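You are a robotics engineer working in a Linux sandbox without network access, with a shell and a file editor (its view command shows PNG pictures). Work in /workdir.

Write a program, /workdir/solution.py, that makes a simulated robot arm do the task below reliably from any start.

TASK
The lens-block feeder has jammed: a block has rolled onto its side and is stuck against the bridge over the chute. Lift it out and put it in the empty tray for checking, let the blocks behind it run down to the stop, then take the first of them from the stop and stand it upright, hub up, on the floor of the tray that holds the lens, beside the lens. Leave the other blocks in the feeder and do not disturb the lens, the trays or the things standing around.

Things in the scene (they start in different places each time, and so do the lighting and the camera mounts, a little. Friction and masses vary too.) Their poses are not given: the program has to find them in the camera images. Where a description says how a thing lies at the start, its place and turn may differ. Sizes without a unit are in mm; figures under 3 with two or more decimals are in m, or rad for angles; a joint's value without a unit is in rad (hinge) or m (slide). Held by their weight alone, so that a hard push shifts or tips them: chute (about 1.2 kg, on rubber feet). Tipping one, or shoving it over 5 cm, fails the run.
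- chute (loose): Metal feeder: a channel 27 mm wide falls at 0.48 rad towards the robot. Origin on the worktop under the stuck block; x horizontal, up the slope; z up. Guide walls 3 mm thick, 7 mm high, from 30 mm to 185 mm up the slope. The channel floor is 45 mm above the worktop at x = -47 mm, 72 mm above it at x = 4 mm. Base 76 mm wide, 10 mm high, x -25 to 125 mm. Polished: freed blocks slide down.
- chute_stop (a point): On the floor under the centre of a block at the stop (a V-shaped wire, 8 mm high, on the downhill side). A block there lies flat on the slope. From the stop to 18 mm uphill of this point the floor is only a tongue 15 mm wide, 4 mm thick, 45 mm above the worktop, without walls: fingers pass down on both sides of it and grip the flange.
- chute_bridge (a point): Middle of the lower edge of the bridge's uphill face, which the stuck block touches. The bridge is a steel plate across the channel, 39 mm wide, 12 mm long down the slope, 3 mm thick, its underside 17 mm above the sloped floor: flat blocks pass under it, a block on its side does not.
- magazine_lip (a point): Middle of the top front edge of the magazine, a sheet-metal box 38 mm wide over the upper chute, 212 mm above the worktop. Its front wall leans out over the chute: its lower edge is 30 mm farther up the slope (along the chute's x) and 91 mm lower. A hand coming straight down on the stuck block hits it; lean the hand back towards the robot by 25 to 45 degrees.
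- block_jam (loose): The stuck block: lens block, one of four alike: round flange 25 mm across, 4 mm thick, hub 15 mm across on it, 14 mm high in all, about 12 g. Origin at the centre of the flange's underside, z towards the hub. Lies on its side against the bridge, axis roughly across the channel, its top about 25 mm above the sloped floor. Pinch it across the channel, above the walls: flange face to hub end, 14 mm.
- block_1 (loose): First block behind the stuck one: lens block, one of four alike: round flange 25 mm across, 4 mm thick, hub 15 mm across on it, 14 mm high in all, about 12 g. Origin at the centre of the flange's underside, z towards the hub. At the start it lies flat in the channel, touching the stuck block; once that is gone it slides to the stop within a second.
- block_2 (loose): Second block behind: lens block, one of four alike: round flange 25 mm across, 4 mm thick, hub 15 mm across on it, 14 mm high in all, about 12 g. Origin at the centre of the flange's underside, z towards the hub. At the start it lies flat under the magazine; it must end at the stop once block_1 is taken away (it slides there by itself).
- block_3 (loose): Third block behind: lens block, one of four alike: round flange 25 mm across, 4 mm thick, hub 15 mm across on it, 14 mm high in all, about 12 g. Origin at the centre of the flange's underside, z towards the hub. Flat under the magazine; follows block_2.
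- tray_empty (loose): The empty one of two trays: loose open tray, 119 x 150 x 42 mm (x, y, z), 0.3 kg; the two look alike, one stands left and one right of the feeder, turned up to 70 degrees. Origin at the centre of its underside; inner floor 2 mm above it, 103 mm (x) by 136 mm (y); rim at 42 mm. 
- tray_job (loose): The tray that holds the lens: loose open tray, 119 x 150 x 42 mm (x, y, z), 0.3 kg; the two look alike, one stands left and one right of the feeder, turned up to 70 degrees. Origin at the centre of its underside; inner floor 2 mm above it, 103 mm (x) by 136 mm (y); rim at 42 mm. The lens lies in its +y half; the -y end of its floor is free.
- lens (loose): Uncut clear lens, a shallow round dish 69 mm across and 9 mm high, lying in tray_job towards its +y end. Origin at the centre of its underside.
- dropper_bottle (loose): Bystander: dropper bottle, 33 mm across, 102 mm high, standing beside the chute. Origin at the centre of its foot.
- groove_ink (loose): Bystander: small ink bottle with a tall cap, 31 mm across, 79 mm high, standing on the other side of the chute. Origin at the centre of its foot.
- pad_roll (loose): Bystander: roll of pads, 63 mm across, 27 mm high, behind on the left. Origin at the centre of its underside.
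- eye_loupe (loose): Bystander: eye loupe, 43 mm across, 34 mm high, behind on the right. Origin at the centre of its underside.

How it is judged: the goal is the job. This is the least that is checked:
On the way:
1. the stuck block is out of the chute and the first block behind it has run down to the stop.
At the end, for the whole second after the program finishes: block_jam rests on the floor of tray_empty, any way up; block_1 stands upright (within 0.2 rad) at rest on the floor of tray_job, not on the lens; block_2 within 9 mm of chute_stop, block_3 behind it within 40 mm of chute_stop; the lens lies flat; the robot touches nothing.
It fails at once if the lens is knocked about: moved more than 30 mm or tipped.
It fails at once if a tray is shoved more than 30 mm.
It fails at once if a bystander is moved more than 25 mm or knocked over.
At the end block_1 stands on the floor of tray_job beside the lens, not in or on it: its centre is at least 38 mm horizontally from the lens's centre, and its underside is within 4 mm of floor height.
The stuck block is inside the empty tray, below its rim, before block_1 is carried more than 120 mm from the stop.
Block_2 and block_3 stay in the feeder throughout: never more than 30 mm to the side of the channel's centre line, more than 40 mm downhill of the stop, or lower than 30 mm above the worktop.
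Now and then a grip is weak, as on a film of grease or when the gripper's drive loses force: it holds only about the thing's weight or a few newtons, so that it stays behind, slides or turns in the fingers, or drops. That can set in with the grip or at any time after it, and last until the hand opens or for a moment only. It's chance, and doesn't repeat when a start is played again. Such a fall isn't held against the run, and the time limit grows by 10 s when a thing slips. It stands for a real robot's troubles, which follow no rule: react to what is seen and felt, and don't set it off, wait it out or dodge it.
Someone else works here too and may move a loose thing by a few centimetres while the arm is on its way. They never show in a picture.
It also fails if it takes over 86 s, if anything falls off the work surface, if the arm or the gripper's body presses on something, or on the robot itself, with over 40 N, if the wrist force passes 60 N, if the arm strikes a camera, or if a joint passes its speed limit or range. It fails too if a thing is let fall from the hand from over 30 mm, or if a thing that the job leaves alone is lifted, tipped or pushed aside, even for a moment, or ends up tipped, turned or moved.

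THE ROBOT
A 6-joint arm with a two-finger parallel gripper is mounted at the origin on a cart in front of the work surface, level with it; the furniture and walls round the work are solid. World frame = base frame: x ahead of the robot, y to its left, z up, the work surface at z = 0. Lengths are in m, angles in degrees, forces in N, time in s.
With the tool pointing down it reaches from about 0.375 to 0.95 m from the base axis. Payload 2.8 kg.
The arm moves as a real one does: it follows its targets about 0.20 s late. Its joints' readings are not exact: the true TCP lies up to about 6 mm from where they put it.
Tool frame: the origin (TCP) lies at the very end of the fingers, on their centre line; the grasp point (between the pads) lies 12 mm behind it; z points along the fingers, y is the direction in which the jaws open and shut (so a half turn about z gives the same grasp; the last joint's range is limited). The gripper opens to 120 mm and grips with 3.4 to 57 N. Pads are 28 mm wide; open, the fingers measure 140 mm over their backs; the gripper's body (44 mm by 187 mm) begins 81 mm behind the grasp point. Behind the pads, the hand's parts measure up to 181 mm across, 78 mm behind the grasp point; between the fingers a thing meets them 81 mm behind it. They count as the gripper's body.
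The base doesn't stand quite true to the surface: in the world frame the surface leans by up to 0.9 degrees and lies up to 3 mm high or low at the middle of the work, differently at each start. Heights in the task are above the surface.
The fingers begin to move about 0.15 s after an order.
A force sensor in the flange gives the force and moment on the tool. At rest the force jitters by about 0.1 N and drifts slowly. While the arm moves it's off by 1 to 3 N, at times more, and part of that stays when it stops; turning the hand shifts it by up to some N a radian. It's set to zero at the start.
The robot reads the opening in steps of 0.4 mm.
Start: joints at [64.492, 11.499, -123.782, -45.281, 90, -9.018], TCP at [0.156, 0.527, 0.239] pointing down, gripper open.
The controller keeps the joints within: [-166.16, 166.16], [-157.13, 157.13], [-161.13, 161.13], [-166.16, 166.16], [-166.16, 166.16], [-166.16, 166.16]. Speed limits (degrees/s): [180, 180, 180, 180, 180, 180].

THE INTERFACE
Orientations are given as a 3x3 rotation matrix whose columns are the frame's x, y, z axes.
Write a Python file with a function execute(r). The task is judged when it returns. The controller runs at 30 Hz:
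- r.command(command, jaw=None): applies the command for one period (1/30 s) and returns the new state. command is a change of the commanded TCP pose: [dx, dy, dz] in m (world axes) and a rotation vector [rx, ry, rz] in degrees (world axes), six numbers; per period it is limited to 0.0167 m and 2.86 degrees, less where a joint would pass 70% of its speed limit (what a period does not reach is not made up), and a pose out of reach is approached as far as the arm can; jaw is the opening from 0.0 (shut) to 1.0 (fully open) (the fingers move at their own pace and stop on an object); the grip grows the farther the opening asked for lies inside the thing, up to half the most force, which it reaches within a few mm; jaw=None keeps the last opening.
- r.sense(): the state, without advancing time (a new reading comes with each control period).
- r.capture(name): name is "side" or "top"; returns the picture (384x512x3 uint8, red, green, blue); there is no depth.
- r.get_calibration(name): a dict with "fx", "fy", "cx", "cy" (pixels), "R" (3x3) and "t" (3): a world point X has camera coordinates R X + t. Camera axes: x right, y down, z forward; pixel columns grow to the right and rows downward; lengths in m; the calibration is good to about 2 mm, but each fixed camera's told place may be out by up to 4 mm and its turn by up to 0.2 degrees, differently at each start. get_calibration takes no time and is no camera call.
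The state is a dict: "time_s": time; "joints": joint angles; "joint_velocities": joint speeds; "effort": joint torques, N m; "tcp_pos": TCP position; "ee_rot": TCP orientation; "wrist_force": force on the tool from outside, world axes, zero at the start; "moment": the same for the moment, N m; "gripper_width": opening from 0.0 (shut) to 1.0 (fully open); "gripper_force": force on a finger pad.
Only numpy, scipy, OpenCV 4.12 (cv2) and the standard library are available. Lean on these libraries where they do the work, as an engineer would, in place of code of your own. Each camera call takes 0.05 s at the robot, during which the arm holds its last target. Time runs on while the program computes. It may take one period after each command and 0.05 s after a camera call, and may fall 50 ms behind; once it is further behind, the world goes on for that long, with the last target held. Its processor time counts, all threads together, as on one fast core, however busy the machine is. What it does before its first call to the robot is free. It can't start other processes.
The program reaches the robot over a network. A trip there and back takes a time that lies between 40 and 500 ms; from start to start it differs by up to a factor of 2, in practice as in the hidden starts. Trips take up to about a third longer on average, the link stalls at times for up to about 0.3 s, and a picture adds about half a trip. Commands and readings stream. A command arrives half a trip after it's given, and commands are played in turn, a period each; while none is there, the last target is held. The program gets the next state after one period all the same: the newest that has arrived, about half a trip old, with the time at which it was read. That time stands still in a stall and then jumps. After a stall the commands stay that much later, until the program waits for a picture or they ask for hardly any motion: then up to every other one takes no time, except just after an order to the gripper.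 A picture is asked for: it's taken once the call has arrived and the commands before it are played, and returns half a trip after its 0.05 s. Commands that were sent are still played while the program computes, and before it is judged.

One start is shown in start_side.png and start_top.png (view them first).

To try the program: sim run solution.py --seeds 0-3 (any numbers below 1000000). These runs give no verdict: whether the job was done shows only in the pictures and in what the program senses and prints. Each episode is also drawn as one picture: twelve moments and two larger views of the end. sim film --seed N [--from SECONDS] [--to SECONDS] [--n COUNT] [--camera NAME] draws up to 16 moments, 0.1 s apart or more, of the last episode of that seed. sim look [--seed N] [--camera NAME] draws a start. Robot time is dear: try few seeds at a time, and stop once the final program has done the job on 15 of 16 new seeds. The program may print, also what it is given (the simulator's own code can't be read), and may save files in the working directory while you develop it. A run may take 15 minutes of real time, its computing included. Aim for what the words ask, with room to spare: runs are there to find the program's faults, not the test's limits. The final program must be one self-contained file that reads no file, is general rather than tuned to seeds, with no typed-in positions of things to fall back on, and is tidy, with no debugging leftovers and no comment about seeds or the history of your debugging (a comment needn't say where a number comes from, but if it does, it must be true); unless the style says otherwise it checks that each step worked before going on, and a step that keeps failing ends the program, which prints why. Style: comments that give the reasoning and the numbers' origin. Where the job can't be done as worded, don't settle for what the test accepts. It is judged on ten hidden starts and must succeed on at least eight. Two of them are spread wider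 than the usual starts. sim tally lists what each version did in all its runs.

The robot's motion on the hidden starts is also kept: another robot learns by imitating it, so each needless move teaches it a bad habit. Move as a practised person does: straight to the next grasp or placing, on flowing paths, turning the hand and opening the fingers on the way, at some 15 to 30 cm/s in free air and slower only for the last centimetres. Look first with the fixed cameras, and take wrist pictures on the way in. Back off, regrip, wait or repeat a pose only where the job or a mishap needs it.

View /workdir/start_side.png

View /workdir/start_top.png

```bash
cd /workdir; ls -la; sim --help; which sim python python3; nproc; python3 -c "import cv2,scipy,numpy;print(cv2.__version__,scipy.__version__,numpy.__version__)"; pip list 2>/dev/null
```

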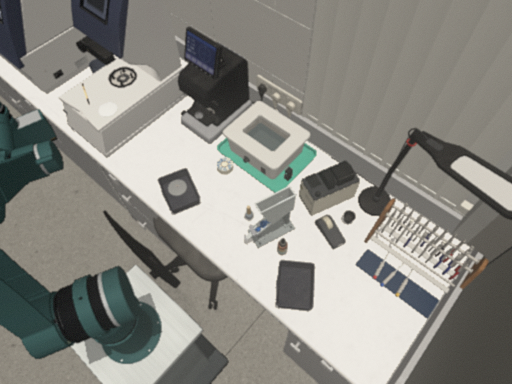

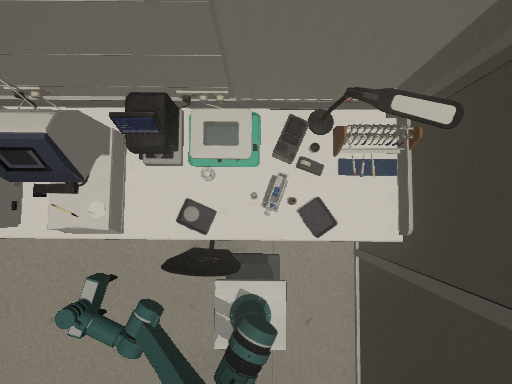

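```text
total 600
drwxr-xr-x  3 agent agent   4096 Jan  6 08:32 .
drwxr-xr-x 23 root  root    4096 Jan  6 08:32 ..
drwxr-xr-x  2 agent agent   4096 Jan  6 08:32 pics
-rw-r--r--  1 agent agent 312257 Jan  1  1970 start_side.png
-rw-r--r--  1 agent agent 284512 Jan  1  1970 start_top.png
usage: sim [-h] {run,look,film,tally} ...

positional arguments:
  {run,look,film,tally}

options:
  -h, --help            show this help message and exit
/bin/sim
/bin/python
/bin/python3
4
4.12.0 1.16.1 2.3.5
```

```bash
cd /workdir; for c in run look film tally; do sim $c --help; done; ls pics
python3 -c "
import cv2
a=cv2.imread('start_side.png');b=cv2.imread('start_top.png');print(a.shape,b.shape)
A=cv2.resize(a[170:270,220:320],None,fx=8,fy=8,interpolation=cv2.INTER_CUBIC)
B=cv2.resize(b[150:250,225:325],None,fx=8,fy=8,interpolation=cv2.INTER_CUBIC)
cv2.imwrite('pics/z.png',cv2.hconcat([A,B]))"
```

View /workdir/pics/z.png

```text
usage: sim run [-h] [--seeds SEEDS] [--film] program

positional arguments:
  program

options:
  -h, --help     show this help message and exit
  --seeds SEEDS
  --film
usage: sim look [-h] [--seed SEED] [--camera CAMERA]

options:
  -h, --help       show this help message and exit
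  --seed SEED
  --camera CAMERA
usage: sim film [-h] [--seed SEED] [--from START] [--to STOP] [--n N]
                [--camera CAMERA]

options:
  -h, --help       show this help message and exit
  --seed SEED
  --from START
  --to STOP
  --n N
  --camera CAMERA
usage: sim tally [-h] [program]

positional arguments:
  program

options:
  -h, --help  show this help message and exit
(384, 512, 3) (384, 512, 3)
```

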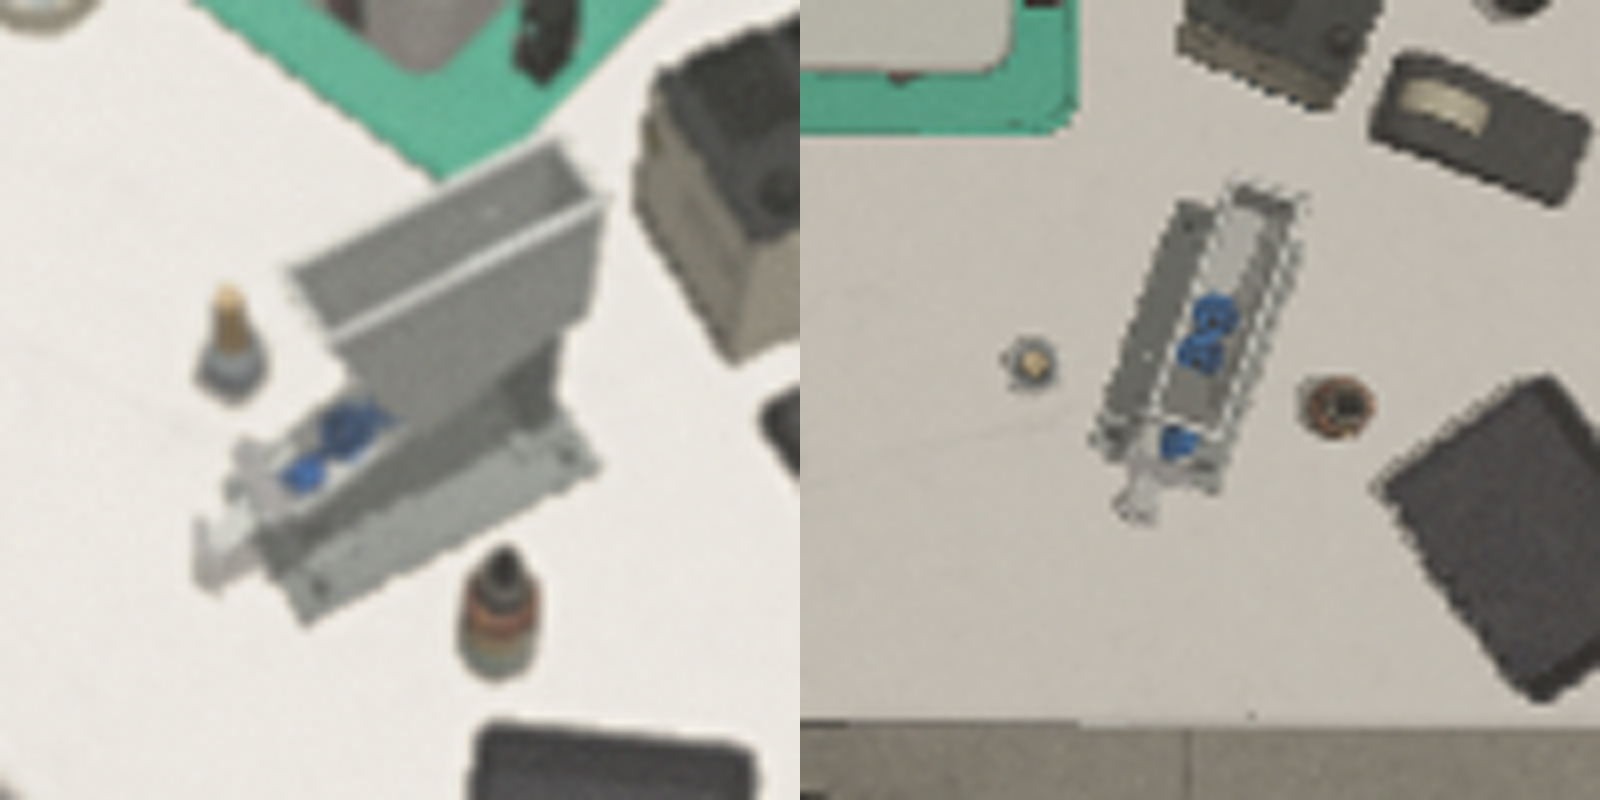

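```bash
cd /workdir; sim look --seed 1; sim look --seed 2 --camera side;  sim look --seed 2 --camera top; sim look --seed 2 --camera wrist; ls -la pics; sim tally
```

```text
picture: /workdir/pics/look_1.png
picture: /workdir/pics/look_2.png
picture: /workdir/pics/look_3.png
total 1780
drwxr-xr-x 2 agent agent   4096 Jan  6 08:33 .
drwxr-xr-x 3 agent agent   4096 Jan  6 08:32 ..
-rw-r--r-- 1 agent agent 322463 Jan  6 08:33 look_1.png
-rw-r--r-- 1 agent agent 324185 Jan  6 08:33 look_2.png
-rw-r--r-- 1 agent agent 297077 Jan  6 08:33 look_3.png
-rw-r--r-- 1 agent agent 862060 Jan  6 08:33 z.png
no runs yet
refused: cameras: side, top
```

```bash
cd /workdir; mkdir -p looks; for s in 0 1 2 3 4 5 6 7 8 9 10 11; do for c in side top; do p=$(sim look --seed $s --camera $c | cut -d' ' -f2); mv $p looks/${c}_$s.png; done; done
python3 -c "
import cv2
for c in ['side','top']:
  I=[cv2.imread(f'looks/{c}_{s}.png') for s in range(12)];print(I[0].shape)
  cv2.imwrite(f'pics/{c}.png',cv2.vconcat([cv2.hconcat(I[i*4:i*4+4]) for i in range(3)]))"
```

View /workdir/pics/side.png

View /workdir/pics/top.png

```text
(384, 512, 3)
(384, 512, 3)
```

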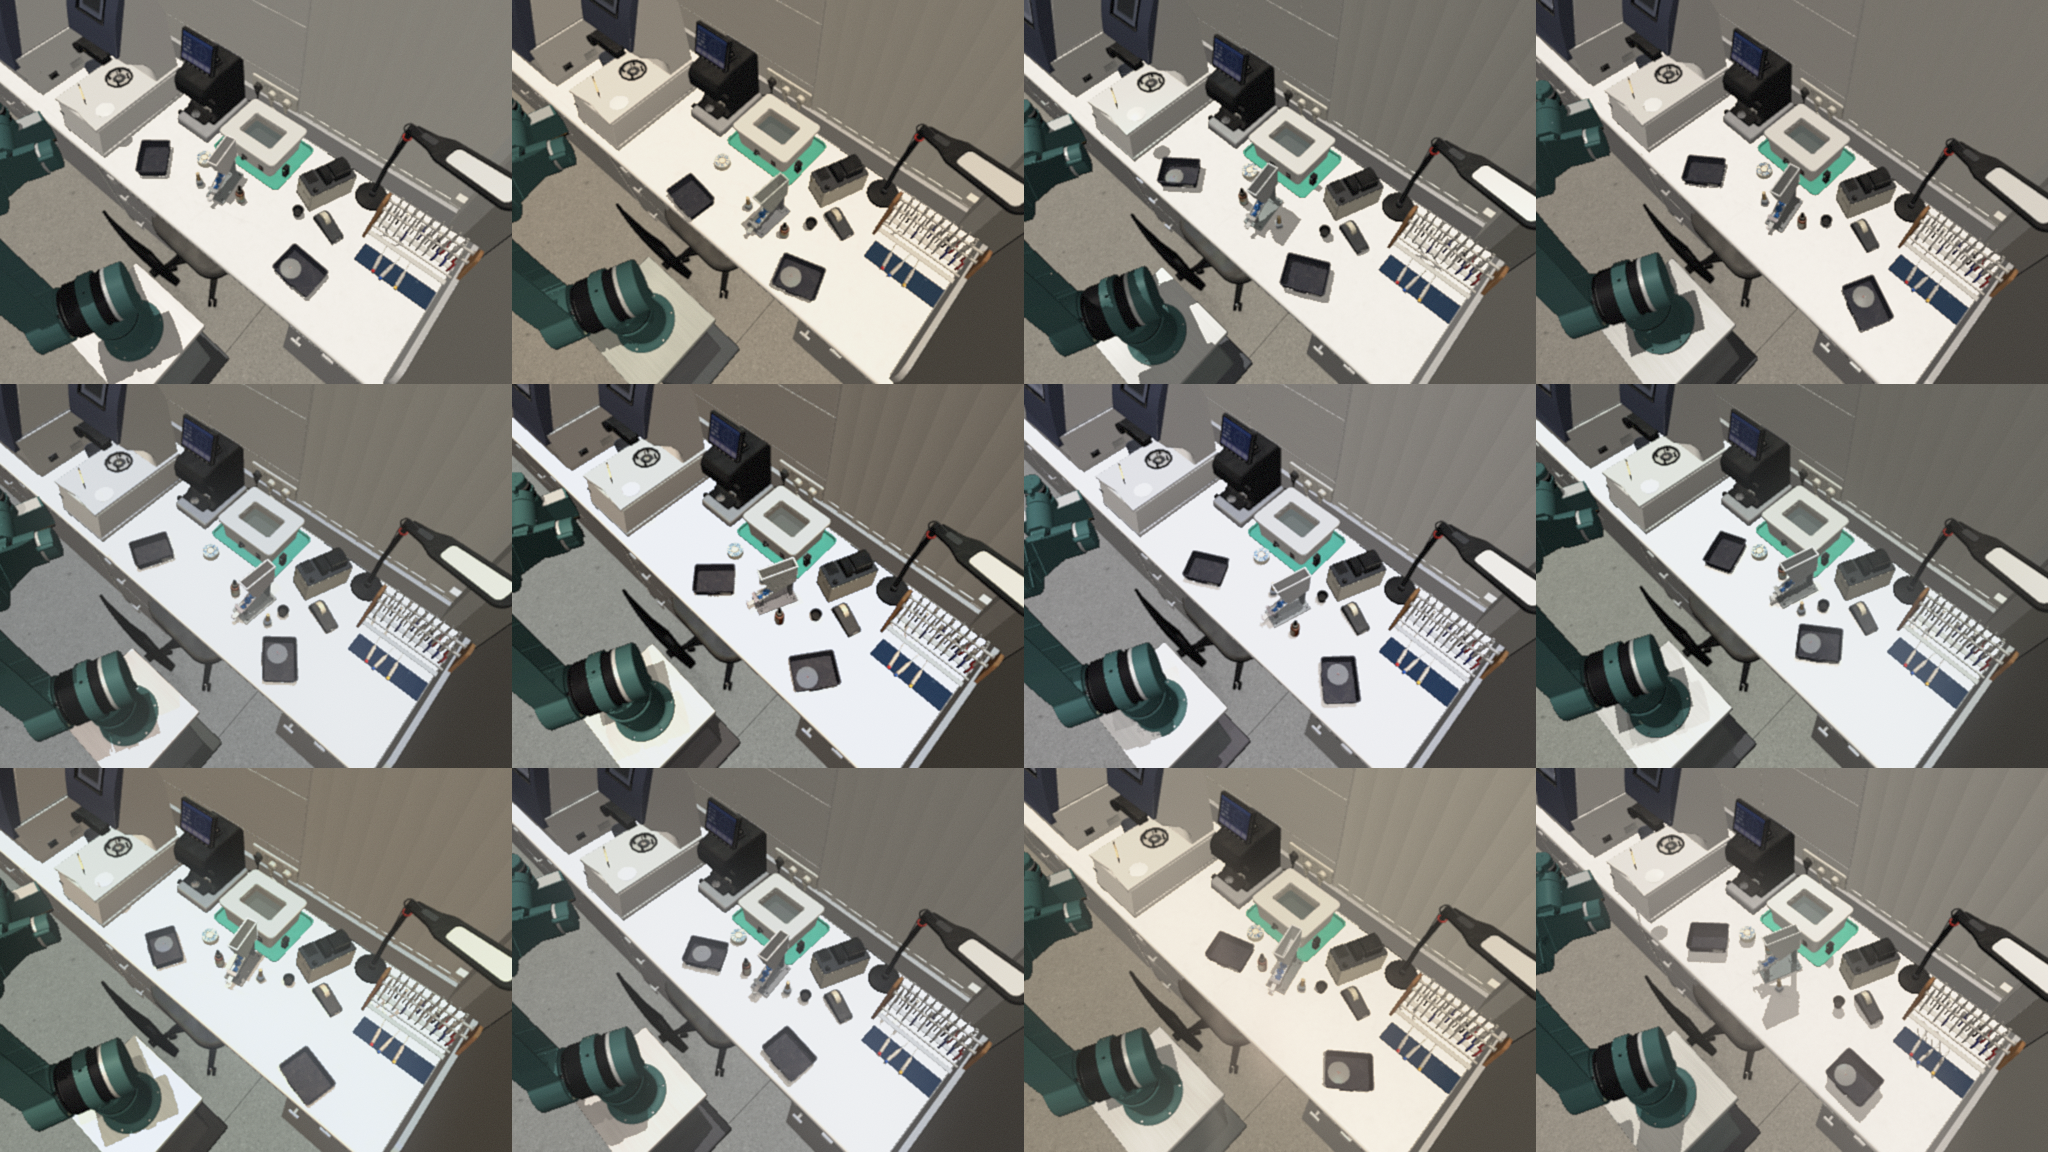

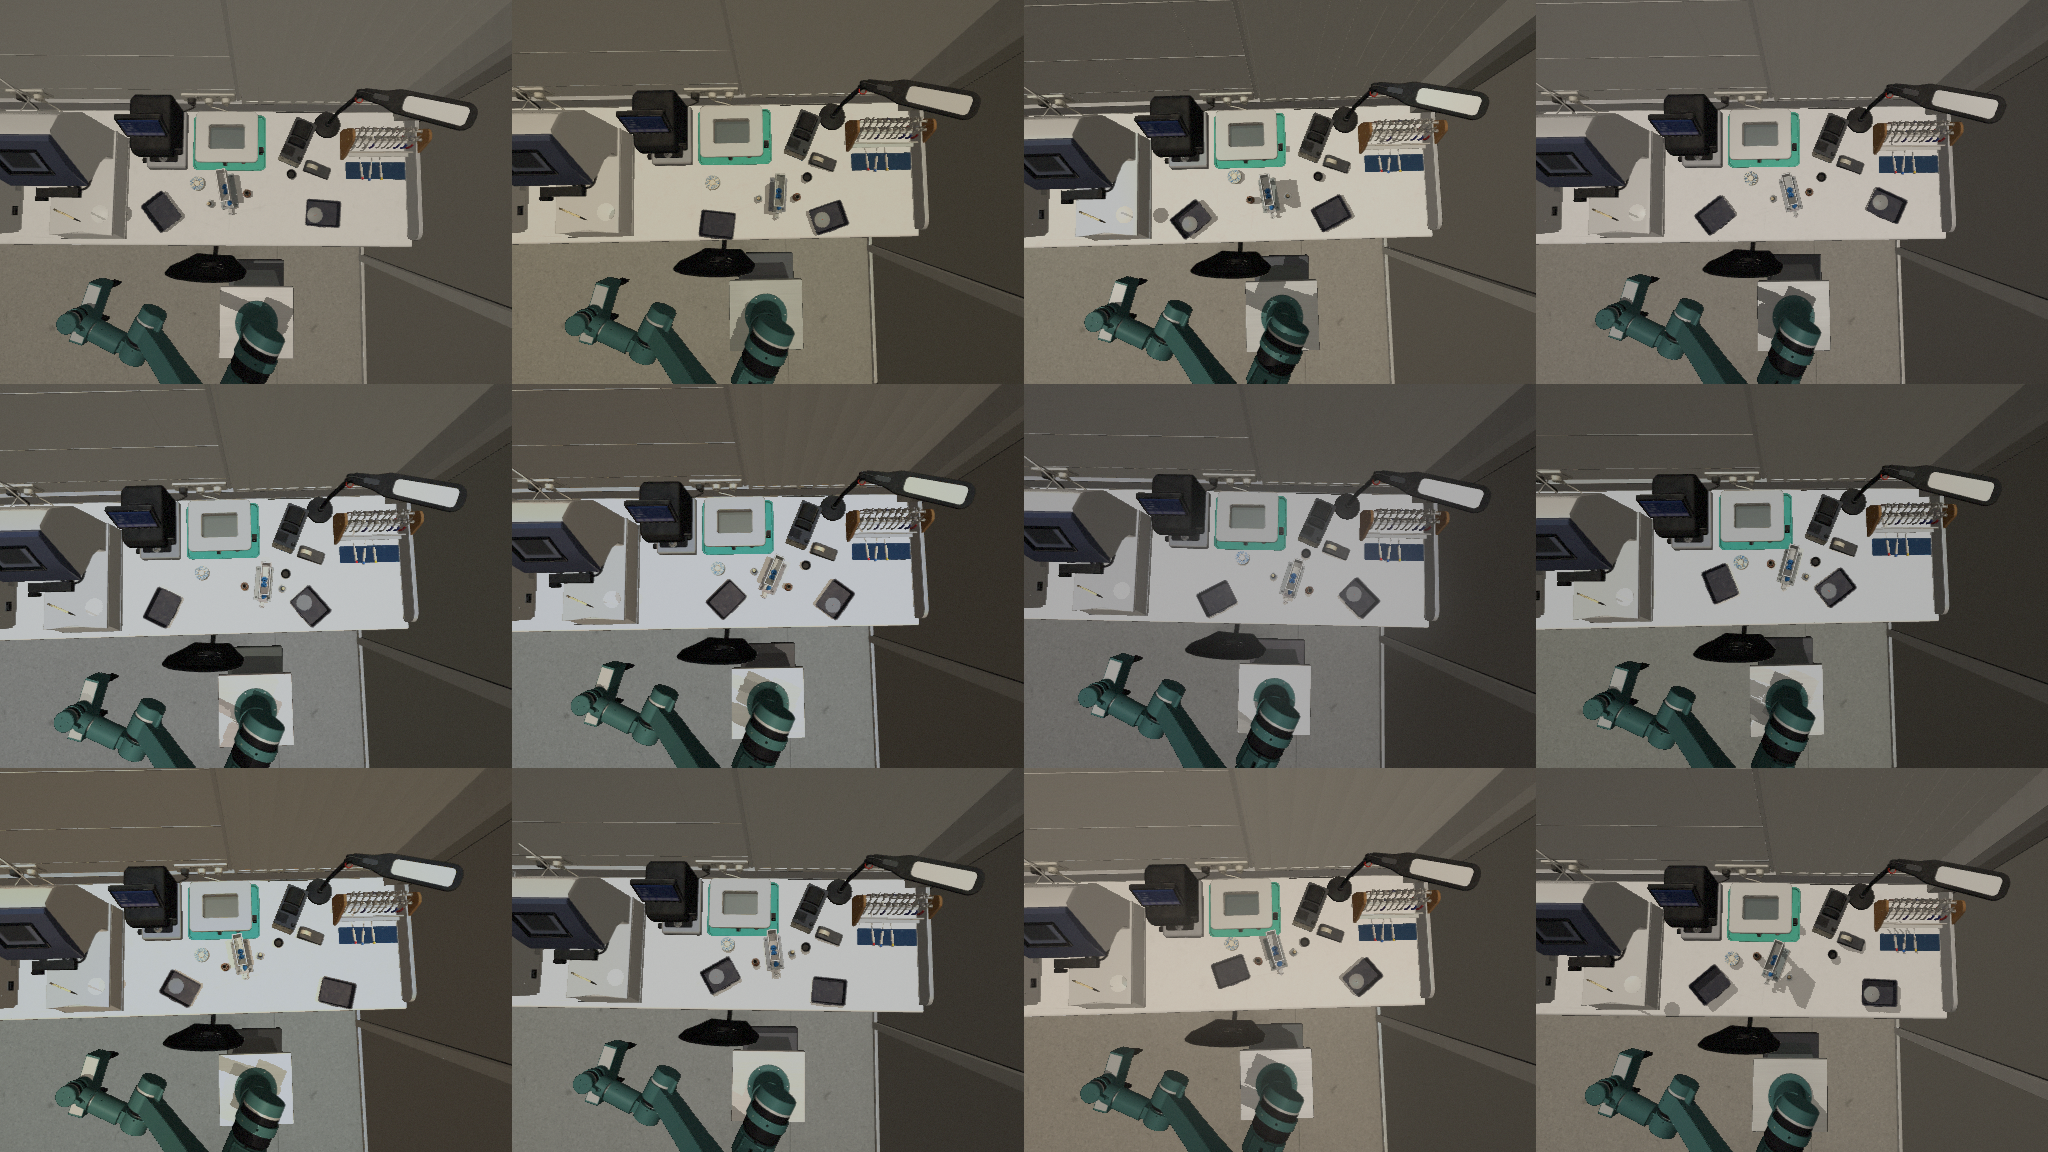

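```bash
cd /workdir; mkdir -p data; cat > grab.py <<'E'
import numpy as np, pickle, os, time
def execute(r):
    s=r.sense(); d={'s0':s}
    for c in ('side','top'):
        d['cal_'+c]=r.get_calibration(c)
        d[c]=[r.capture(c) for _ in range(2)]
        print(c,r.sense()['time_s'])
    k=0
    name='data/g_%d.pkl'%(time.time()*1000)
    pickle.dump(d,open(name,'wb')); print(name)
    print(s); print(d['cal_side'],d['cal_top'])
E
time sim run grab.py --seeds 0-1; ls data pics
```

```text
seed 0: ran (2.23 s)
  peaks (forces smoothed over 0.04 s; joint_speed as a share of its limit): {'wrist_N': 1.05, 'joint_speed': 0.01}
  printed:
    side 0.4083
    top 0.875
    data/g_1799224526162.pkl
    {'time_s': 0.0, 'joints': array([  64.49125638,   11.78697657, -124.16543675,  -45.00632771,
             90.00041463,   -9.02084265]), 'joint_velocities': array([ 0.01822353,  0.80911601, -1.54070071,  0.91112218, -0.24522669,
           -0.01662588]), 'effort': array([-1.06450327e-01, -2.33326337e+01,  1.51737718e+01, -3.80295461e+00,
            5.76962011e-03,  2.13775298e-03]), 'tcp_pos': array([0.15394173, 0.52285562, 0.23179119]), 'ee_rot': array([[ 0.28375489,  0.95887043, -0.00711721],
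           [ 0.95875819, -0.28383226, -0.01489889],
           [-0.0163062 , -0.00259606, -0.99986367]]), 'wrist_force': array([0., 0., 0.]), 'moment': array([-4.75420733e-05, -6.68932160e-04,  4.04644020e-04]), 'gripper_force': 0.0, 'gripper_width': 0.9997834776815455}
    {'fx': 397.87246586758863, 'fy': 397.87246586758863, 'cx': 257.2852066740435, 'cy': 188.68948041647647, 'R': array([[ 0.64042411, -0.76777903, -0.01929582],
           [-0.66681409, -0.54338969, -0.50998688],
           [ 0.38107208,  0.33947462, -0.85996573]]), 't': array([-0.37904447,  0.43551597,  1.23214564])} {'fx': 325.4656989505909, 'fy': 325.4656989505909, 'cx': 256.3993519014876, 'cy': 185.5170630457257, 'R': array([[ 0.00409377, -0.99997085, -0.00644491],
           [-0.99603215, -0.00350451, -0.08892507],
           [ 0.08889989,  0.00678338, -0.99601747]]), 't': array([2.21458875e-04, 5.92486949e-01, 1.40729395e+00])}
seed 1: ran (2.02 s)
  peaks (forces smoothed over 0.04 s; joint_speed as a share of its limit): {'wrist_N': 0.13, 'joint_speed': 0.0}
  printed:
    side 0.3167
    top 0.675
    data/g_1799224525254.pkl
    {'time_s': 0.0, 'joints': array([  64.49592151,   11.77753899, -123.79916871,  -45.01337611,
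             90.00094266,   -9.01771744]), 'joint_velocities': array([-0.00991584,  0.06122529, -0.26695487,  0.04253307,  0.26669162,
            0.18788356]), 'effort': array([-3.20290192e-01, -2.30892697e+01,  2.37753001e+01, -3.86554885e+00,
            4.74367399e-03,  4.97854767e-03]), 'tcp_pos': array([0.15531256, 0.52583601, 0.23480784]), 'ee_rot': array([[ 0.28376655,  0.95888399, -0.00424819],
           [ 0.95884425, -0.28379408, -0.00886668],
           [-0.00970773, -0.00155729, -0.99995167]]), 'wrist_force': array([0., 0., 0.]), 'moment': array([0.0077533 , 0.00516857, 0.00292153]), 'gripper_force': 0.0, 'gripper_width': 0.9997834776815455}
    {'fx': 397.87246586758863, 'fy': 397.87246586758863, 'cx': 257.2852066740435, 'cy': 188.68948041647647, 'R': array([[ 0.6514827 , -0.75856632, -0.0121421 ],
           [-0.67246332, -0.56997707, -0.47214321],
           [ 0.35123122,  0.31575825, -0.88143823]]), 't': array([-0.3930443 ,  0.42141535,  1.25973592])} {'fx': 325.4656989505909, 'fy': 325.4656989505909, 'cx': 256.3993519014876, 'cy': 185.5170630457257, 'R': array([[-0.01926436, -0.99978446,  0.00774029],
           [-0.99845973,  0.01883481, -0.05218633],
           [ 0.0520293 , -0.00873371, -0.99860737]]), 't': array([-0.00724029,  0.5599097 ,  1.4224444 ])}
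2 run
data:
g_1799224525254.pkl
g_1799224526162.pkl

pics:
look_1.png
look_2.png
look_3.png
side.png
top.png
z.png

real	0m9.290s
user	0m0.023s
sys	0m0.015s
```

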